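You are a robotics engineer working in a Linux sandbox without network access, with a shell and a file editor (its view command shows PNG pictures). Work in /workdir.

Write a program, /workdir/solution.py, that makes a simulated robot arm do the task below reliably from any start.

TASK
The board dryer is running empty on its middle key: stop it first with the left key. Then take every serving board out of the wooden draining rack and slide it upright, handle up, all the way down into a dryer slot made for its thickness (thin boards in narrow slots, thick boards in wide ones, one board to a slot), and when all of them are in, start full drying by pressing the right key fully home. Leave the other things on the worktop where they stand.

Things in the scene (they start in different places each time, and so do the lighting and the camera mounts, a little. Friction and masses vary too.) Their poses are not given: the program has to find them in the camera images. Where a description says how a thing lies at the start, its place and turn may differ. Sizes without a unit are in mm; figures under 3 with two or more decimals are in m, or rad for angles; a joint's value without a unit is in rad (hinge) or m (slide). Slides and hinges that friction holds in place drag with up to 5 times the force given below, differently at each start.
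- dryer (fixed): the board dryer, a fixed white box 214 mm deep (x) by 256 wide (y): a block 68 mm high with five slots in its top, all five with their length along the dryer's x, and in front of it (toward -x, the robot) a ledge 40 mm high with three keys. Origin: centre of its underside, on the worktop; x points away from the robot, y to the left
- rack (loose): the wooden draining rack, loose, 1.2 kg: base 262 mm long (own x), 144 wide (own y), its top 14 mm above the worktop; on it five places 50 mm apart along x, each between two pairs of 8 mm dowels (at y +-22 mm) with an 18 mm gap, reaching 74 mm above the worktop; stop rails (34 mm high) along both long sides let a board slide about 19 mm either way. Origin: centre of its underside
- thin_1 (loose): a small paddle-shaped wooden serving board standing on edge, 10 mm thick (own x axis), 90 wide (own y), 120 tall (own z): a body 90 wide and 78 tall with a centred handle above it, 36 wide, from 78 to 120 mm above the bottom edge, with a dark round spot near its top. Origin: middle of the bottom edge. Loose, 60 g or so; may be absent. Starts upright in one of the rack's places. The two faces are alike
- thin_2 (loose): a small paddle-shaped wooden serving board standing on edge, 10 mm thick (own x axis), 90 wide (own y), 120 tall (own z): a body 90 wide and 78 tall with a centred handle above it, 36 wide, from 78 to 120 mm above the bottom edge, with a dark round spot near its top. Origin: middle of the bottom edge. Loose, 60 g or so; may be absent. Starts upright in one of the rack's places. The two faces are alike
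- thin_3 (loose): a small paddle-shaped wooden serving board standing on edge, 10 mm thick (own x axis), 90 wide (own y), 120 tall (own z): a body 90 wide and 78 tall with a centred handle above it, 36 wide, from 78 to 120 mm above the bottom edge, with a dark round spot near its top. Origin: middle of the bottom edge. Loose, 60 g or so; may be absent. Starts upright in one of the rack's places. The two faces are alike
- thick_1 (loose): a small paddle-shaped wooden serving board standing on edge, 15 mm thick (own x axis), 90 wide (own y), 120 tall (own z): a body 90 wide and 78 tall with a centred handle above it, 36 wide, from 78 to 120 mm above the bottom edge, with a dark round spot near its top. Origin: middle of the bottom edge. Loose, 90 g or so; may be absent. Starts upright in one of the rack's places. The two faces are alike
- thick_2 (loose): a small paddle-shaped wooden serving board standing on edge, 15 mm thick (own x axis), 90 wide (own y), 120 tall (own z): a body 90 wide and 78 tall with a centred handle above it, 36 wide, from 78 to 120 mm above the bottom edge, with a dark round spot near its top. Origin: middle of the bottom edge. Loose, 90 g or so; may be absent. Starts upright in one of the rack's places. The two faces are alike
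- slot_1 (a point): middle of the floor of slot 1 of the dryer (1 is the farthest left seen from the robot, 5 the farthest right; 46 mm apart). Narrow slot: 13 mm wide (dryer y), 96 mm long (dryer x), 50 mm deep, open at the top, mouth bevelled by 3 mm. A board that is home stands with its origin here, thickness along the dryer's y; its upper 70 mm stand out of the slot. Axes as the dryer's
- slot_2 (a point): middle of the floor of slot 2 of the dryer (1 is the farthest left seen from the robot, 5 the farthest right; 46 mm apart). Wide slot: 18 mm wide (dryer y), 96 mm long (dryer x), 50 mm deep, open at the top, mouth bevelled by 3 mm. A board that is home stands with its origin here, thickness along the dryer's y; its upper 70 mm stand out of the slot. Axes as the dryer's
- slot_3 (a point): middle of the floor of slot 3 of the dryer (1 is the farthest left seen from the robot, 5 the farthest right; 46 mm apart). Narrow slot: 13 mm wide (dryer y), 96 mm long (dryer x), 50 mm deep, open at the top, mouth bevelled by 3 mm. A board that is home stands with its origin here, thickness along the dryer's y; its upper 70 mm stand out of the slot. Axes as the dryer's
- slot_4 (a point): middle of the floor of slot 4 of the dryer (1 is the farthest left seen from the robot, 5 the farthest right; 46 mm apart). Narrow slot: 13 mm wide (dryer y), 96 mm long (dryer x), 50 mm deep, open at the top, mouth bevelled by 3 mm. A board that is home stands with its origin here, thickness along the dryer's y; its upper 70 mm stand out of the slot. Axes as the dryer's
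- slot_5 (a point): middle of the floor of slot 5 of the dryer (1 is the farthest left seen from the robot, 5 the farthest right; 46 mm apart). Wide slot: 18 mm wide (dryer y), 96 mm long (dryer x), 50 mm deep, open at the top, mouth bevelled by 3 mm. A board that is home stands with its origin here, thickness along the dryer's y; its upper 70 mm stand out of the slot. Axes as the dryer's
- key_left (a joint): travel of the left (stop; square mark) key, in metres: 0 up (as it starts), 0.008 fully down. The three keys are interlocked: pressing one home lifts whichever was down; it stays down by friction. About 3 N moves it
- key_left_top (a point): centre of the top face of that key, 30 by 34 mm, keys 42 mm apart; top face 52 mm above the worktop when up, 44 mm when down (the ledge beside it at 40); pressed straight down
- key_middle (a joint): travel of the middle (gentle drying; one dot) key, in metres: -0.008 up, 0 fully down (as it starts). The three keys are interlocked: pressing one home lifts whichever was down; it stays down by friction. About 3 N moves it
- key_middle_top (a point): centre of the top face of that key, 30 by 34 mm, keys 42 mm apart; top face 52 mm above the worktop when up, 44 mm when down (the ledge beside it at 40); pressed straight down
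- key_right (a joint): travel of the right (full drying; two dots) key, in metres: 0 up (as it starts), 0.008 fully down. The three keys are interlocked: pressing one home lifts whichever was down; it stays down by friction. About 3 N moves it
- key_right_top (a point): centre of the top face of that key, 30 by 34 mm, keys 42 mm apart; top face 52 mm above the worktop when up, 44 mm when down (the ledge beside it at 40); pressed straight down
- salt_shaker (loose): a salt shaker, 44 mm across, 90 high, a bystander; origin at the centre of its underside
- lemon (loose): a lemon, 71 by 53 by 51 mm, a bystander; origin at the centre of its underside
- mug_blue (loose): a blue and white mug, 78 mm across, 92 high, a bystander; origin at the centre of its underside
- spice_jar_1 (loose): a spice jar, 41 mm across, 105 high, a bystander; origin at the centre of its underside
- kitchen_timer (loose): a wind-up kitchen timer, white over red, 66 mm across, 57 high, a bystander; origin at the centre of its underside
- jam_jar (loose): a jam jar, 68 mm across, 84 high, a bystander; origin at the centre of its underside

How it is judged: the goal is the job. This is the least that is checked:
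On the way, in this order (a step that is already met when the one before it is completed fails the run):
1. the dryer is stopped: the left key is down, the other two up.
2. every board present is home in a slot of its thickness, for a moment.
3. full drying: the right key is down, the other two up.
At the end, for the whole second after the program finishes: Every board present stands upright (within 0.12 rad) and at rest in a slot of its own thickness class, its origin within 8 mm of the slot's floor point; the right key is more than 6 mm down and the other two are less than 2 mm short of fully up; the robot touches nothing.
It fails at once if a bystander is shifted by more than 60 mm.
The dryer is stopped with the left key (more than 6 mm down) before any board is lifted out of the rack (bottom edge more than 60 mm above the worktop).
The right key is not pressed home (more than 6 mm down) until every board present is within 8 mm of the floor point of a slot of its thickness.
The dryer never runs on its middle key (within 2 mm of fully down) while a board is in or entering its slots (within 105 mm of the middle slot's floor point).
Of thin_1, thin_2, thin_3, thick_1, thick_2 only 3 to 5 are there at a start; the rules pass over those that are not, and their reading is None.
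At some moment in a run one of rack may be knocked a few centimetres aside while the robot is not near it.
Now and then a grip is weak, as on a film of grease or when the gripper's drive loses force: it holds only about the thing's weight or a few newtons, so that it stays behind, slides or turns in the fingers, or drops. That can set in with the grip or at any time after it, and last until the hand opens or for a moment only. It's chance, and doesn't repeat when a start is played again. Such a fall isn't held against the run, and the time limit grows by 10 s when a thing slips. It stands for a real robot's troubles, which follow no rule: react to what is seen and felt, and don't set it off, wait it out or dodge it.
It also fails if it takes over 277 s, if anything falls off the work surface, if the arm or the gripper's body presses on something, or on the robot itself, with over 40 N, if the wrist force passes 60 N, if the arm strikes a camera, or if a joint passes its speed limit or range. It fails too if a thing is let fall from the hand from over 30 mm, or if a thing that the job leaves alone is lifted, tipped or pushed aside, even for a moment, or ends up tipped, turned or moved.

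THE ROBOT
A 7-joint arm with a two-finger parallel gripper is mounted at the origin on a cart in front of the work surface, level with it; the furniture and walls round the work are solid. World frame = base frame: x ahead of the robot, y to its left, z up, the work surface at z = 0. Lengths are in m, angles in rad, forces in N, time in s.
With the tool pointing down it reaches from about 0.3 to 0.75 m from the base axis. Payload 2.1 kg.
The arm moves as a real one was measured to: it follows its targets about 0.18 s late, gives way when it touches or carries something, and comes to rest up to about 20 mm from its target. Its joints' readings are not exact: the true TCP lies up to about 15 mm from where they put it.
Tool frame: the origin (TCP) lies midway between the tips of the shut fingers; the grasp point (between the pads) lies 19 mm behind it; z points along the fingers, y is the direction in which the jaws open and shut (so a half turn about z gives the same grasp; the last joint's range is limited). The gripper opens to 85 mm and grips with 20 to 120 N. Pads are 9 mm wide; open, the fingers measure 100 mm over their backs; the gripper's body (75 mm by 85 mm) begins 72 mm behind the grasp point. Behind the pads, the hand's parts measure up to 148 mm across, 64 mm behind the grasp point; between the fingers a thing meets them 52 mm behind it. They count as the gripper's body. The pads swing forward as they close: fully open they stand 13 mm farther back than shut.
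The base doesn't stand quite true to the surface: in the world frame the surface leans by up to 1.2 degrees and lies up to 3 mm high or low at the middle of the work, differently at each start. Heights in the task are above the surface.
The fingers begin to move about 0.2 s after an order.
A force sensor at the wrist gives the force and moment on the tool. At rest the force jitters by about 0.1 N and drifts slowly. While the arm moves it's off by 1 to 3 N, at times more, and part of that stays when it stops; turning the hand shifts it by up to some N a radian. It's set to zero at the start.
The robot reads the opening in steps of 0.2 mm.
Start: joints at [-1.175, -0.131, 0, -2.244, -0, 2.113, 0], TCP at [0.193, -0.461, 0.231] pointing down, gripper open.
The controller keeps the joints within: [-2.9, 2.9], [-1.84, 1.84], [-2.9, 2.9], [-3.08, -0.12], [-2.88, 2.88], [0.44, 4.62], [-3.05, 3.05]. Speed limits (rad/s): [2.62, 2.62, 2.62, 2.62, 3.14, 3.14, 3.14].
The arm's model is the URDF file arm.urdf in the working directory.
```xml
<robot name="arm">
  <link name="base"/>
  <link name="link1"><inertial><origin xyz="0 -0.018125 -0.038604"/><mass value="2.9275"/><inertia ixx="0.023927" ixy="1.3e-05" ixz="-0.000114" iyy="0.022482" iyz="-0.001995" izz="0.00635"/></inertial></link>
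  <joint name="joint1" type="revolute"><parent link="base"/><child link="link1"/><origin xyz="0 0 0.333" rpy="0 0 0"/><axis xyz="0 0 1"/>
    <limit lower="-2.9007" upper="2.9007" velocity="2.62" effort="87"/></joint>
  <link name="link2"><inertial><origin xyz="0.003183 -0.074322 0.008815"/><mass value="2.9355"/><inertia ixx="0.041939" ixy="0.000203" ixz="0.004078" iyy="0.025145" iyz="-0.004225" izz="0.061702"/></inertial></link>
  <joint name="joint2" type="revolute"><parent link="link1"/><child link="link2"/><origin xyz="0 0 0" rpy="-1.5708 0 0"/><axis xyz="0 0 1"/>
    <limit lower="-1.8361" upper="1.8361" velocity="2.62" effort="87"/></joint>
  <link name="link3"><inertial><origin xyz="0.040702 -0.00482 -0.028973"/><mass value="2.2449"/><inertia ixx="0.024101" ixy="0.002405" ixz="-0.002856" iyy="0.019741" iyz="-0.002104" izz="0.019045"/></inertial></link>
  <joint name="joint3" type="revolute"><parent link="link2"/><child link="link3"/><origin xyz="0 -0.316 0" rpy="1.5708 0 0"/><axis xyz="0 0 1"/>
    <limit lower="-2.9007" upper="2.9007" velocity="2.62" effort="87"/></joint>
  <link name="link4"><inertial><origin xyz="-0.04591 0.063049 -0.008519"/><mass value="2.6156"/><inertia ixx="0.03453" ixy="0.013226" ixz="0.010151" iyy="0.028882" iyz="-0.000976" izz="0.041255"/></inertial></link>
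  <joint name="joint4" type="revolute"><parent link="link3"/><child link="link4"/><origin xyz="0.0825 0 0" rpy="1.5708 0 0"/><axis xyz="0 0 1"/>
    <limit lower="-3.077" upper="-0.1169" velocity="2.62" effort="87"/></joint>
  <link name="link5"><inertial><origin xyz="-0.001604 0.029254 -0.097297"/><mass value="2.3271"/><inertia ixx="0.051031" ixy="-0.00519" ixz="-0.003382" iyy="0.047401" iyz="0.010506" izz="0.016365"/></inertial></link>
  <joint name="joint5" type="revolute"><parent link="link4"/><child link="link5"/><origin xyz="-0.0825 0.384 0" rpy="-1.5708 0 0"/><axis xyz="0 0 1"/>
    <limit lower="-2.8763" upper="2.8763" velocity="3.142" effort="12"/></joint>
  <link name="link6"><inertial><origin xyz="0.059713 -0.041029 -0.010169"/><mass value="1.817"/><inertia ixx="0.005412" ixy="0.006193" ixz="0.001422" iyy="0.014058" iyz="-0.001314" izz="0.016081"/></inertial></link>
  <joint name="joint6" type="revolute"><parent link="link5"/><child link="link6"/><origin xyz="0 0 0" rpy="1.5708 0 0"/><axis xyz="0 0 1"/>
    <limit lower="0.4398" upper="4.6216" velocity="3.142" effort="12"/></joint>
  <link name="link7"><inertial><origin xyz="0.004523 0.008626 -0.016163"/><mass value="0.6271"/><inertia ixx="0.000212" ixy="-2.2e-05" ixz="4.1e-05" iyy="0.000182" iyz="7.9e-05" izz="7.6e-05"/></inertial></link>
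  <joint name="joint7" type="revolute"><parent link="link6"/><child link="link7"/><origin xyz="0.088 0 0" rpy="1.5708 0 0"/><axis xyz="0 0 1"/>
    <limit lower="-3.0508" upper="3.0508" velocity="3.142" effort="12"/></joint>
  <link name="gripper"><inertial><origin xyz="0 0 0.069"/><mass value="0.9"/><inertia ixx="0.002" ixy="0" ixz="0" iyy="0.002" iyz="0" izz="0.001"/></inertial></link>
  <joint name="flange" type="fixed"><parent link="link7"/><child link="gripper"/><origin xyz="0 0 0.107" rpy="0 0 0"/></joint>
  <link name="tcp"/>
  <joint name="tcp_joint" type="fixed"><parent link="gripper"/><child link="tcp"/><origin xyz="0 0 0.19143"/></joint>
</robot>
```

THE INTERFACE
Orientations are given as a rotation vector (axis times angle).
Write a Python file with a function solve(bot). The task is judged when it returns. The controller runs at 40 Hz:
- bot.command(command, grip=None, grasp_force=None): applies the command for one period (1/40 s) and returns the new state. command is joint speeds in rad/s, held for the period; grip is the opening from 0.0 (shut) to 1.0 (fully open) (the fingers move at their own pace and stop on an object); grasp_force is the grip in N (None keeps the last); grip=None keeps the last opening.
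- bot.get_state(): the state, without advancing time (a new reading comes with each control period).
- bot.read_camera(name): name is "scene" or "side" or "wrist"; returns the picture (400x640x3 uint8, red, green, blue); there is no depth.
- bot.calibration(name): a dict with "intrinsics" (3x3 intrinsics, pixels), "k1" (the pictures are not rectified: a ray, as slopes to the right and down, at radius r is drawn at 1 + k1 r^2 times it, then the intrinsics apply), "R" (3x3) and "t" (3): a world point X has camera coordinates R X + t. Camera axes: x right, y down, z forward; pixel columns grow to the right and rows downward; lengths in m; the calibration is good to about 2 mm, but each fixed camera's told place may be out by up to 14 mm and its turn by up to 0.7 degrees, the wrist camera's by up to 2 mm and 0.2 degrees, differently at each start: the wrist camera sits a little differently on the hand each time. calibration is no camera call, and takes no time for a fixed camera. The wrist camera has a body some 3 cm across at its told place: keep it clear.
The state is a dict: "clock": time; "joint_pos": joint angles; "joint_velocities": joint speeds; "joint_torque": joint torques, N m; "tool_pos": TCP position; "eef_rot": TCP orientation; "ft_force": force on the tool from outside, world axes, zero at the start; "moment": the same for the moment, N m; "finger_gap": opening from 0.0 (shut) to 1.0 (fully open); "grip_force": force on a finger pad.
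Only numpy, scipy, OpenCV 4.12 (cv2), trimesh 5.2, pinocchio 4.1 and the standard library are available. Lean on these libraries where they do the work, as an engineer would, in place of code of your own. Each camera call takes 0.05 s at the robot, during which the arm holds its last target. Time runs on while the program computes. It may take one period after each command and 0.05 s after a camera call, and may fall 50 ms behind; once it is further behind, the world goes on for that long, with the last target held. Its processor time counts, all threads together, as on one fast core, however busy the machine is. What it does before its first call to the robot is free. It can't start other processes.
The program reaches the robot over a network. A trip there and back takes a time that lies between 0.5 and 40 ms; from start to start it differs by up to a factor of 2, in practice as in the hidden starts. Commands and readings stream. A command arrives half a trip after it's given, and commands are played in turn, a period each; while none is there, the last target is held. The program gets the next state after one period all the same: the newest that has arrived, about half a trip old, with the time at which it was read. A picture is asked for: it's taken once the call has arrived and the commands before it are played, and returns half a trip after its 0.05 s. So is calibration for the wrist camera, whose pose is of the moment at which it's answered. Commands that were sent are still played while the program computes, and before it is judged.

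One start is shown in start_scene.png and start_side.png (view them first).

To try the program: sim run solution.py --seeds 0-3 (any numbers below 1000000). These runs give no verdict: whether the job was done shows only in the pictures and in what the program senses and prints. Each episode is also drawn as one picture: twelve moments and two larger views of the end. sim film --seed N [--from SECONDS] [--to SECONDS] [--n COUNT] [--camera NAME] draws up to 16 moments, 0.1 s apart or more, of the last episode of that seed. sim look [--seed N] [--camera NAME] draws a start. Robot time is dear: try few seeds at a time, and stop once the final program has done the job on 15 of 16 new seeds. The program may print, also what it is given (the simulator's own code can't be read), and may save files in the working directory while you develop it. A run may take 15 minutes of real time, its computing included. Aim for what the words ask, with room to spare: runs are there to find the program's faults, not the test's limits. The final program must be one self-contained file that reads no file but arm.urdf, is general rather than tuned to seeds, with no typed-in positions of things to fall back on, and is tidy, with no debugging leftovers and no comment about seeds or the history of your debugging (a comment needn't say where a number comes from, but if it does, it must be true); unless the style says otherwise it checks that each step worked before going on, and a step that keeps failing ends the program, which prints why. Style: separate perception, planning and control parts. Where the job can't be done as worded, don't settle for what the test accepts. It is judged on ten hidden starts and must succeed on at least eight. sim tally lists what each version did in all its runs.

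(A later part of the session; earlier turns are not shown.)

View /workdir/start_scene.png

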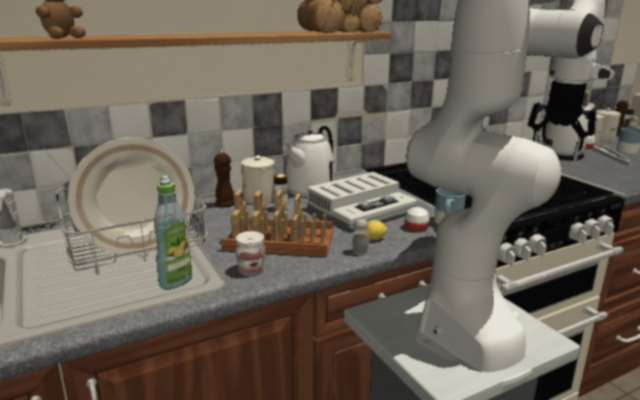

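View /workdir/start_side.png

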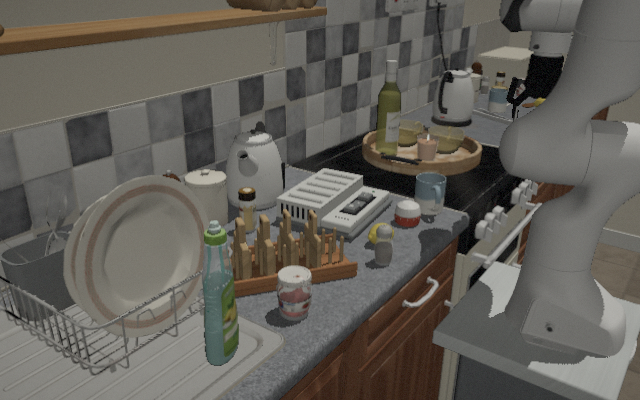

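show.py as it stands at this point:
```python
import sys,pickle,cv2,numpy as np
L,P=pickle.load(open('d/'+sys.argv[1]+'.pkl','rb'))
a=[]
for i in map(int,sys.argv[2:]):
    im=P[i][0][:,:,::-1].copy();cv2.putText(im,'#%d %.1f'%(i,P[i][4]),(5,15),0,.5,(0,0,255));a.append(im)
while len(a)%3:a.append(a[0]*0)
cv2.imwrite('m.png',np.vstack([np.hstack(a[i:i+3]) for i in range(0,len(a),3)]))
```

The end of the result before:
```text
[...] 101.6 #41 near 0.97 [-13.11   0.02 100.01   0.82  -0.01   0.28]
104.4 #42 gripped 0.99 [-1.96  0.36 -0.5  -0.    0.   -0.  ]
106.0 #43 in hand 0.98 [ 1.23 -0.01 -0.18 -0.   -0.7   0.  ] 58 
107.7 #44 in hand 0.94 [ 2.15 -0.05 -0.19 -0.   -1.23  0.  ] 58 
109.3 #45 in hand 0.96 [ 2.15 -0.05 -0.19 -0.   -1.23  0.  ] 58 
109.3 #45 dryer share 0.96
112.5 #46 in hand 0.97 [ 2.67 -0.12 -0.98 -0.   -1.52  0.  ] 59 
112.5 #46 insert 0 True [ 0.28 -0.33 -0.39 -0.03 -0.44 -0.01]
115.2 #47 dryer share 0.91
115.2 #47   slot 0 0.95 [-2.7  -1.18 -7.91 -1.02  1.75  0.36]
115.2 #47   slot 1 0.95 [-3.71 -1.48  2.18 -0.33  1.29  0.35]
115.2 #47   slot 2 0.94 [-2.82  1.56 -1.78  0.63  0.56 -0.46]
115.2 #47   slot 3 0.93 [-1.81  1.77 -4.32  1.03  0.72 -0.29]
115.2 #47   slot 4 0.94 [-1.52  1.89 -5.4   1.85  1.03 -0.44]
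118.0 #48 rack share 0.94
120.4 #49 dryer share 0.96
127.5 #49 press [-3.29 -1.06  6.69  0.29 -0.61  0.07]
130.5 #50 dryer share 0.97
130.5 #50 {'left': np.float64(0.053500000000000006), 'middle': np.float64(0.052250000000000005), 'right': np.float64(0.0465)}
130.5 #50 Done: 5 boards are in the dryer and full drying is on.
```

```bash
cd /workdir; sed -n '/^5[0-9]\./,$p' d/r6154327.txt; python show.py r6154327 23 24 25 26 27 28 29 30 31
```

View /workdir/m.png

```text
52.1 #20 rack share 0.87
53.3 #21 rack share 0.83
53.3 #21   rack 0 0.015 0.97 [-11.81  -0.86   0.09   1.11  -0.01   0.61]
53.3 #21   rack 2 0.01 0.99 [-5.69 -0.99  0.6   1.57  0.   -0.07]
55.0 #22 near 0.96 [ -5.    -0.53 100.65   0.79  -0.04   1.71]
57.6 #23 gripped 0.98 [-1.13  1.04 -3.04 -0.    0.    0.  ]
59.2 #24 in hand 0.98 [ 0.4  -0.02  0.03 -0.   -0.23  0.  ] 58 
60.5 #25 in hand 0.83 [ 4.91 -0.03 -2.59  0.   -2.81  0.  ] 58 
62.1 #26 in hand 0.87 [ 4.02 -0.04 -2.03  0.   -2.31  0.  ] 59 
62.1 #26 dryer share 0.86
64.0 #27 in hand 0.89 [ 4.02 -0.04 -2.03  0.   -2.31  0.  ] 59 
64.0 #27 insert 0 True [ 0.39  0.23 45.78 -0.01 -0.14  0.13]
64.0 #27 !! jam
65.2 #28 in hand 0.87 [ 3.67  0.18 -2.18  0.   -2.11  0.  ] 59 
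65.2 #28 dryer share 0.85
68.2 #29 in hand 0.92 [ 4.76 -0.02 -3.31  0.   -2.71  0.  ] 59 
68.2 #29 insert 0 True [-0.01 -0.37 -1.7   0.01 -0.77 -0.04]
70.8 #30 dryer share 0.88
70.8 #30   slot 2 0.94 [-2.45  1.09 -1.96  0.47  0.53 -0.25]
70.8 #30   slot 3 0.95 [-2.77  1.64 -6.06  1.6   0.96 -0.42]
72.8 #31 rack share 0.83
72.8 #31   rack 0 0.015 0.97 [-11.63  -0.8    0.29   1.09  -0.     0.36]
74.6 #32 dryer share 0.87
74.6 #32   slot 2 0.94 [-2.59  1.13 -2.08  0.39  0.72 -0.24]
74.6 #32   slot 3 0.95 [-2.64  1.57 -4.88  1.32  0.63 -0.38]
76.6 #33 rack share 0.83
76.6 #33   rack 0 0.015 0.97 [-11.55  -0.76   0.26   1.01  -0.     0.56]
76.6 #33 Stopped: a board has fallen and stands neither in the rack nor in a slot.
```

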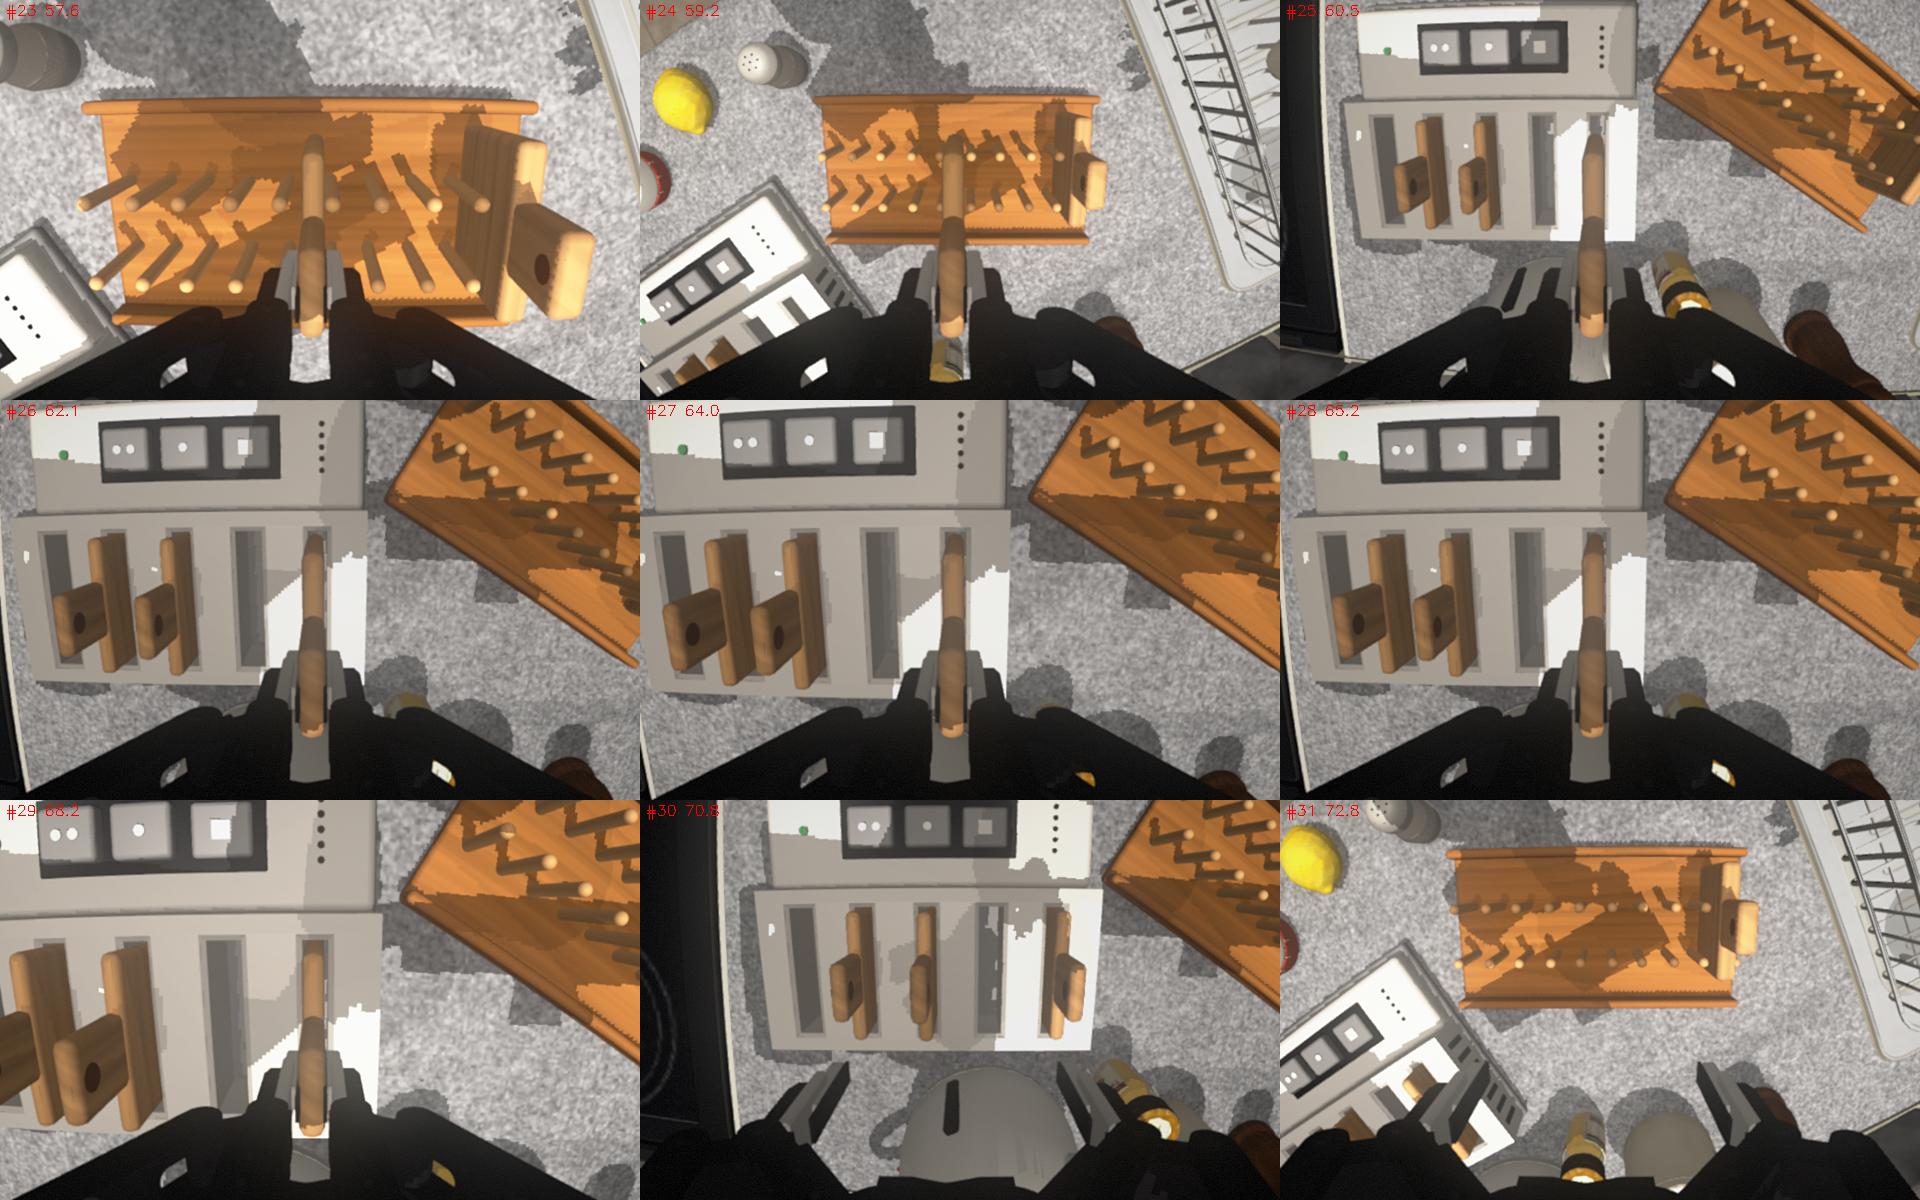

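```bash
cd /workdir; cat > ld.py <<'E'
import pickle,glob,os,time
exec(open('lib.py').read().replace("print(","(lambda *a,**k:0)("))
np.set_printoptions(precision=2,suppress=True,linewidth=170)
def load(n): return [Picture(*r[:4]) for r in pickle.load(open('d/%s.pkl'%n,'rb'))[1]]
def six(T): return np.r_[T[:3,3]*1000,np.degrees(Rotation.from_matrix(T[:3,:3]).as_euler('xyz'))]
cm=lambda x,lo,hi:cv2.applyColorMap(np.clip((x-lo)/(hi-lo)*255,0,255).astype(np.uint8),cv2.COLORMAP_TURBO)
def big(im,k): return cv2.resize(im,None,fx=k,fy=k,interpolation=cv2.INTER_CUBIC)
def contour(p,parts,im,k,col=(255,0,0)):
    for part in parts: cv2.polylines(im,[cv2.convexHull(((p.project(part)+.5)*k-.5).round().astype(np.int32))],1,col,1)
    return im
E
cat > t3.py <<'E'
exec(open('ld.py').read())
A=load('r6154327');B=load('r6241960');o=[]
for p,x in [(A[23],285),(A[25],285),(A[26],285),(A[30],400),(B[14],285),(B[16],285),(B[17],285)]:
    y=100 if x==400 else 120
    w=WoodMap(p);im=p.image.astype(np.float32)
    c=lambda a:big(a,4)[y*4:(y+240)*4,x*4:(x+60)*4]
    o.append(np.vstack([c(p.image[:,:,::-1]),c(cm(p.warmth,0,1.3))]))
cv2.imwrite('m.png',np.hstack(o))
for n in glob.glob('d/r6*.pkl'):
    P=load(n[2:-4]);p=P[4];w=p.warmth[(p.warmth>.4)&(p.clear>0)];print(np.histogram(w,np.arange(.4,1.3,.05))[0])
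E
python t3.py
```

View /workdir/m.png

```text
[ 1008  1499  1120   927  1429  8323  1118   727   755   861  1321 10772 21990  2122  1236   732   441]
[  189   168   150   201   872 13732  1536   806   677   808  1955 14290 13252  1137   920   591   314]
[  597  1615  1606  1472 12588  3753   804   718   902  1042  3086 14653  8262  1494  1313   850   508]
[ 378  969 2107 3696 3601 5869 2717 2175 2652 3661 5541 7684 4376 1524  117  109  136]
```

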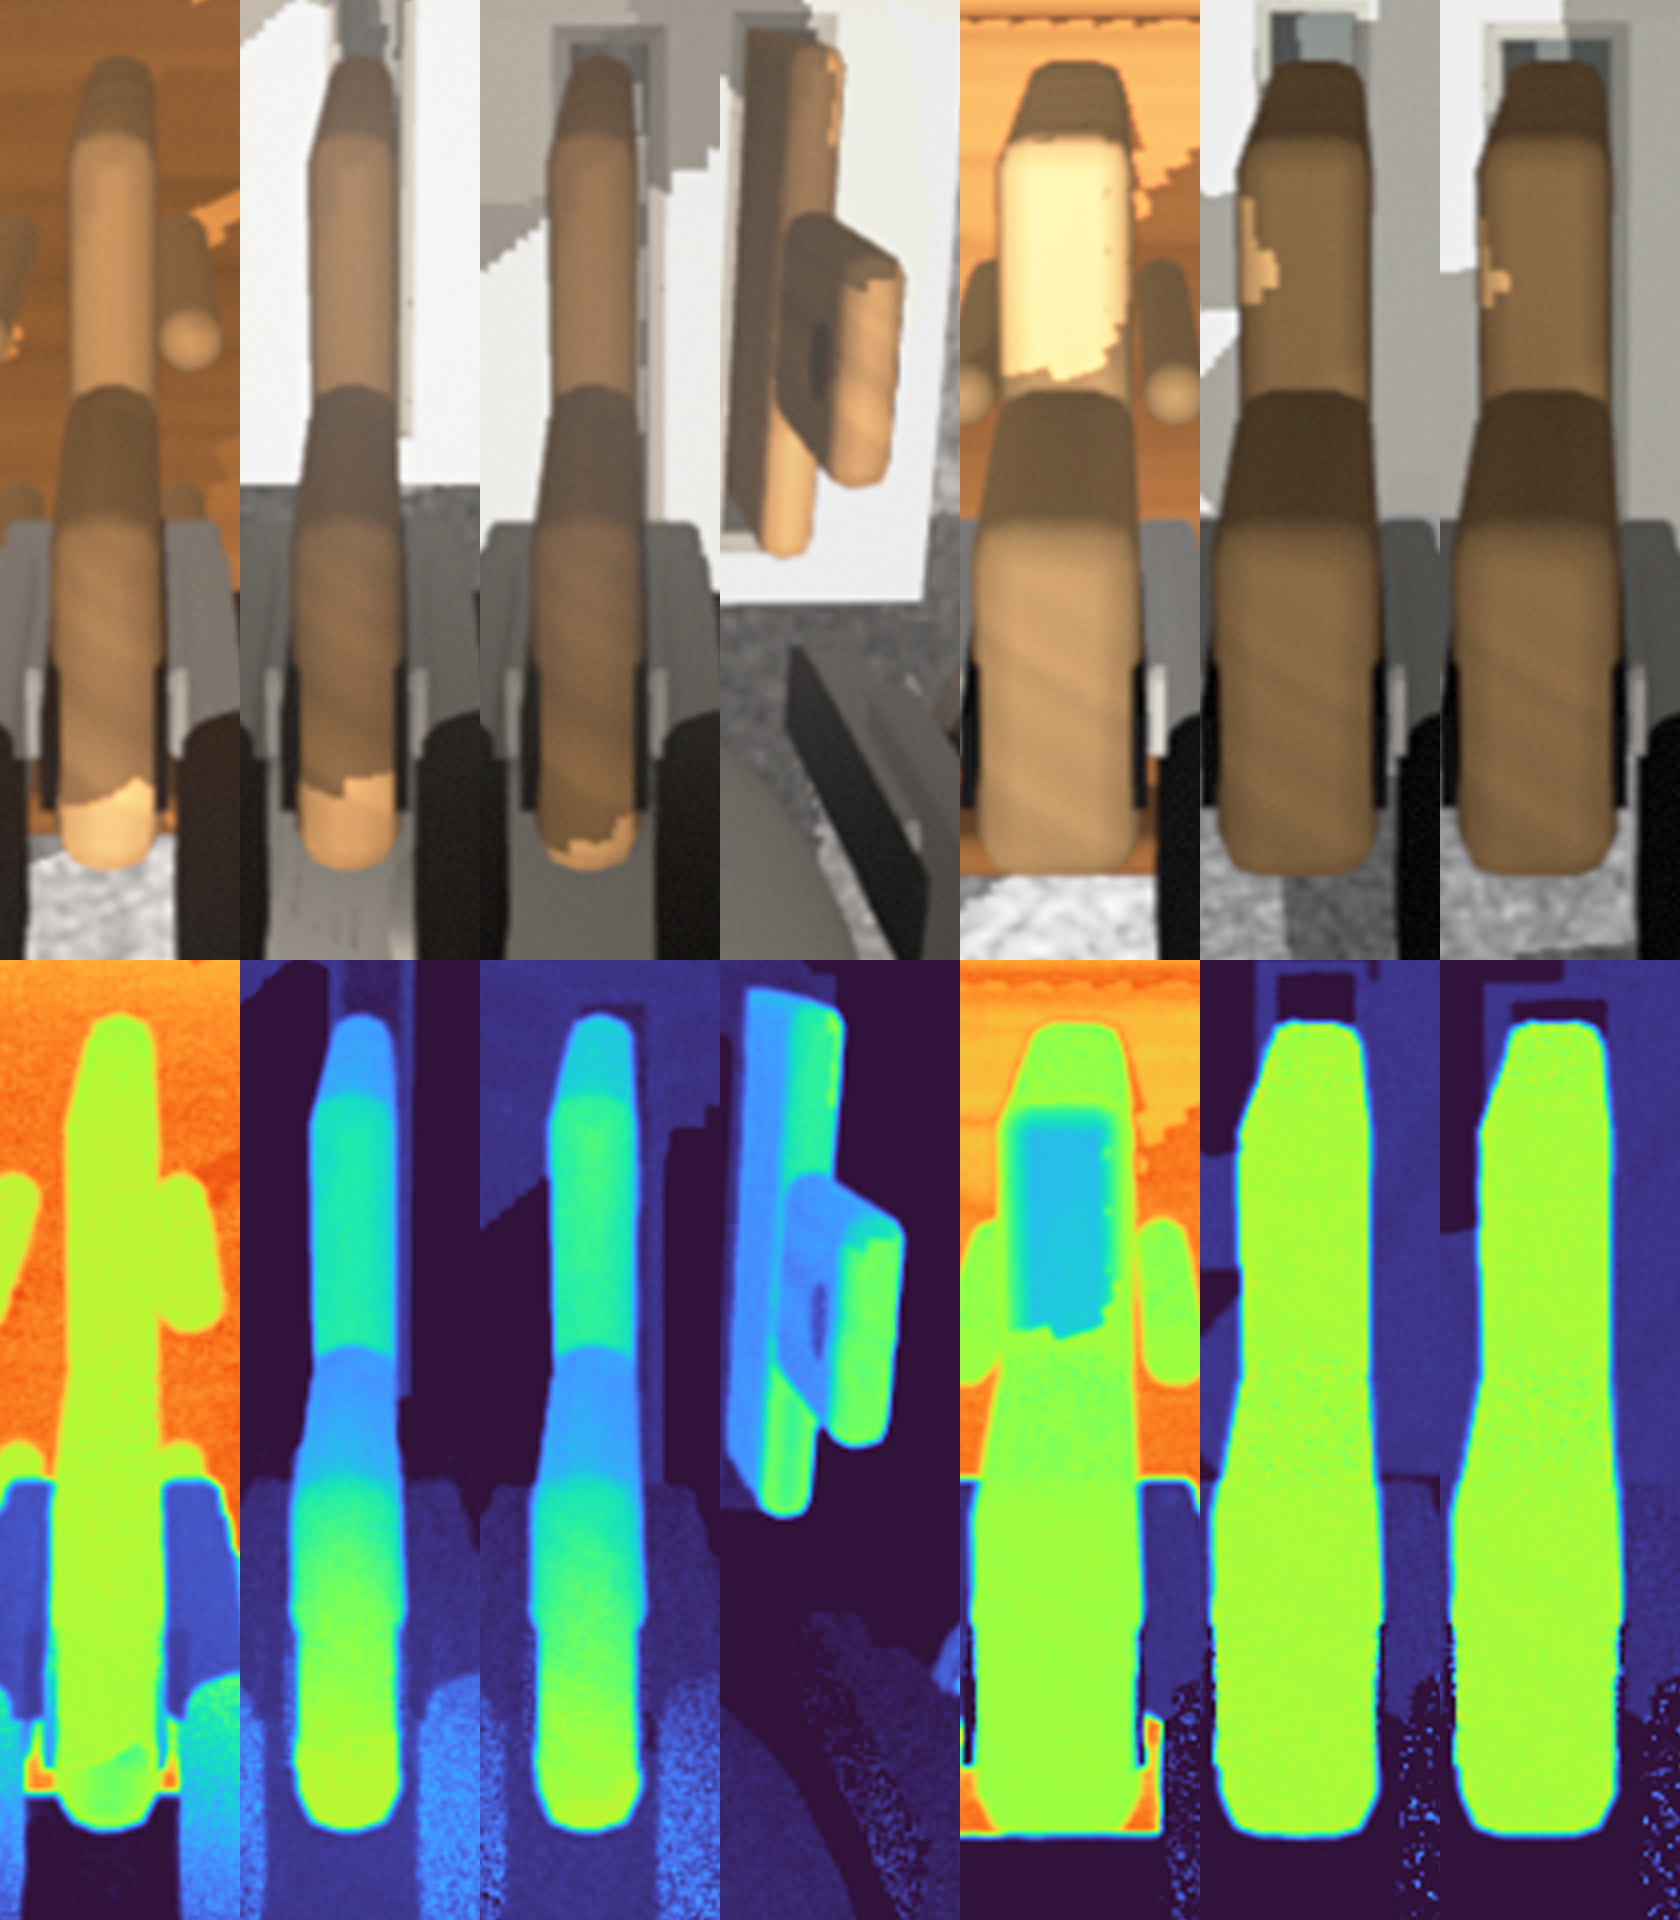

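```bash
cd /workdir; cat > t4.py <<'E'
exec(open('ld.py').read())
A=load('r6154327')
g=lambda p:np.clip(p.image[:,:,::-1].astype(float)*2.5,0,255).astype(np.uint8)
cv2.imwrite('m.png',np.vstack([np.hstack([g(A[i]) for i in r]) for r in [(0,3,4),(23,26,30)]]))
for n in ['r6154327','r6241960','r6200703','r6185310']:
    P=load(n);print(n,[ (round(float(p.image[385:,60:200].mean()),1),round(float(p.image[385:,420:560].mean()),1)) for p in P[:12:2]])
E
python t4.py
```

View /workdir/m.png

```text
r6154327 [(12.7, 16.8), (10.9, 14.0), (14.8, 20.1), (19.5, 19.9), (9.6, 14.2), (10.0, 15.0)]
r6241960 [(10.5, 10.5), (10.7, 10.6), (16.6, 17.1), (9.4, 8.4), (8.7, 8.2), (9.9, 8.1)]
r6200703 [(12.2, 11.5), (10.9, 10.1), (15.0, 14.8), (21.2, 20.7), (10.6, 9.9), (10.6, 9.6)]
r6185310 [(11.3, 11.8), (14.9, 11.6), (15.9, 20.0), (20.3, 20.7), (15.9, 20.3), (20.5, 20.7)]
```

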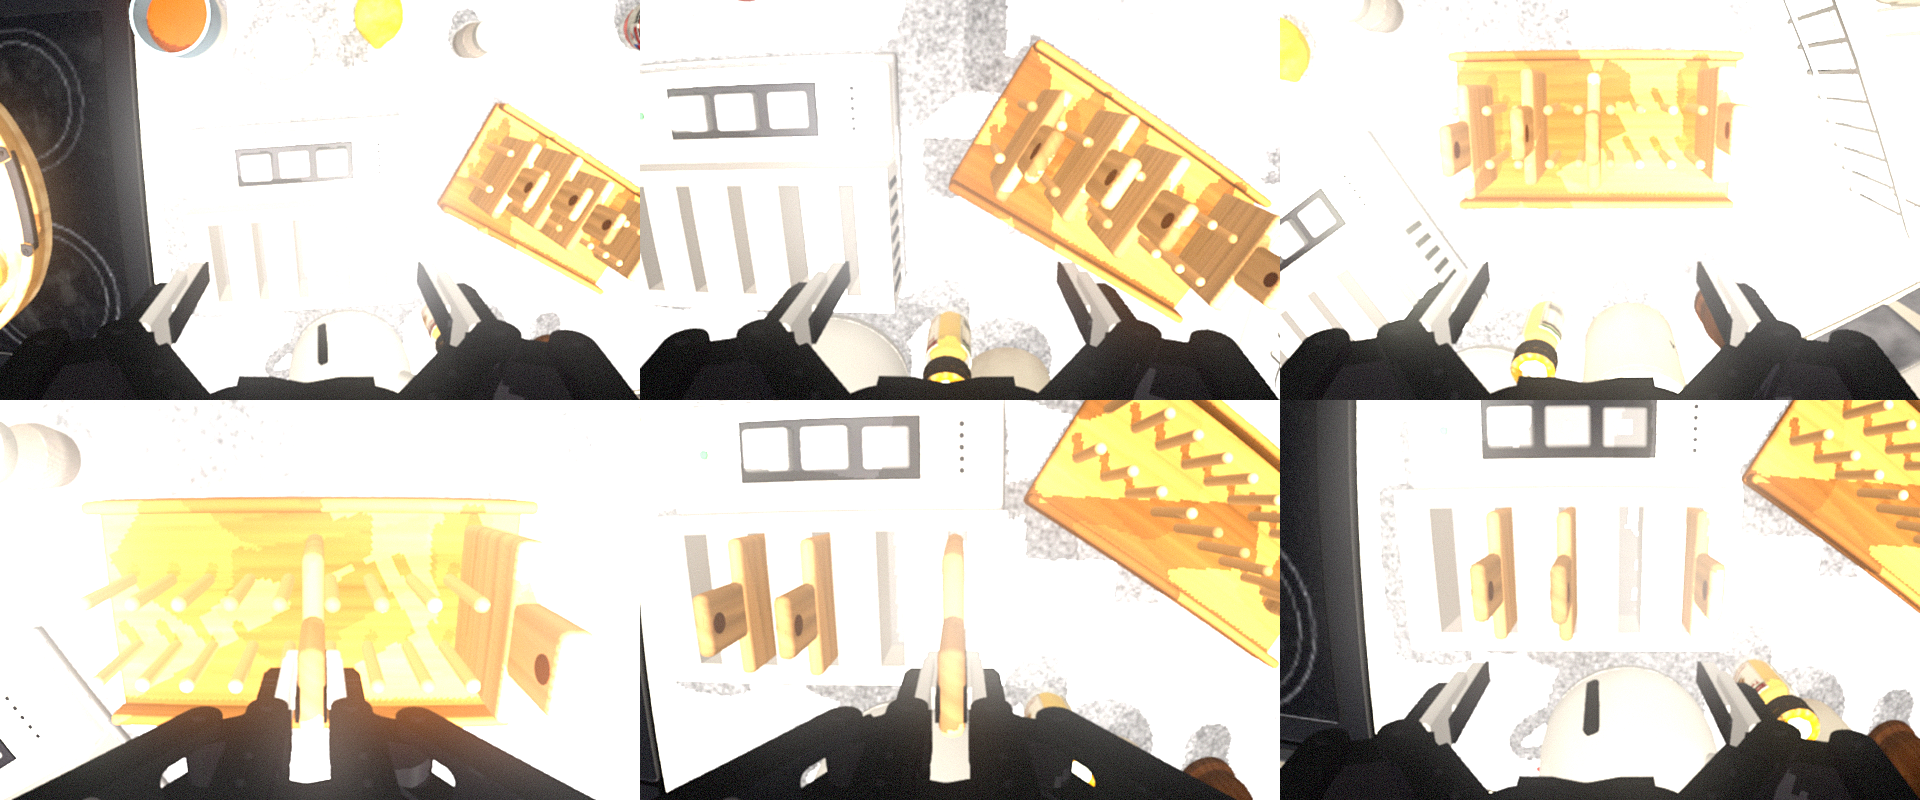

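```bash
cd /workdir; cat > t4.py <<'E'
exec(open('ld.py').read())
B=load('r6241960');m=cv2.erode((B[4].image.max(2)<26).astype(np.uint8),np.ones((15,15),np.uint8));m[:300]=0
for i in (12,20,28): m&=cv2.erode((B[i].image.max(2)<26).astype(np.uint8),np.ones((15,15),np.uint8))
m=m>0;ref=np.minimum.reduce([cv2.blur(B[i].image,(3,3)) for i in (4,12,20,28)])[m].astype(float)
for n in sorted(glob.glob('d/r6*.pkl')):
    P=[p for p in load(n[2:-4]) if p.raw[3]>.084][:14];res=[]
    for thr in (0,120,160,180,200,215,230):
      for sg in (12,18,25,35,50):
        X=[];Y=[]
        for p in P:
            I=p.image.astype(np.float32);h=cv2.resize(np.maximum(I-thr,0),None,fx=.25,fy=.25,interpolation=cv2.INTER_AREA)
            G=cv2.resize(cv2.GaussianBlur(h,(0,0),sg/4),(640,400))[m];y=cv2.blur(I,(3,3))[m]
            A=np.c_[ref.ravel(),np.ones(ref.size)];pr=lambda v:v.ravel()-A@np.linalg.lstsq(A,v.ravel(),rcond=None)[0]
            X.append(pr(G));Y.append(pr(y))
        x=np.concatenate(X);y=np.concatenate(Y);a=x@y/(x@x);res.append(((y-a*x).std(),y.std(),thr,sg,a))
    res.sort();print(n,np.array(res[:3]))
E
python t4.py
```

```text
d/r6154327.pkl [[ 3.1   5.44  0.   12.    0.38]
 [ 3.15  5.44  0.   35.    0.23]
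 [ 3.18  5.44  0.   25.    0.24]]
d/r6185310.pkl [[  4.84   4.85 160.    50.    -0.09]
 [  4.84   4.85 180.    50.    -0.13]
 [  4.84   4.85 200.    50.    -0.21]]
d/r6200703.pkl [[ 1.58  1.59  0.   12.    0.01]
 [ 1.59  1.59  0.   18.    0.01]
 [ 1.59  1.59  0.   50.    0.01]]
d/r6241960.pkl [[ 1.12  1.12  0.   50.    0.  ]
 [ 1.12  1.12  0.   12.    0.01]
 [ 1.12  1.12  0.   35.    0.  ]]
```

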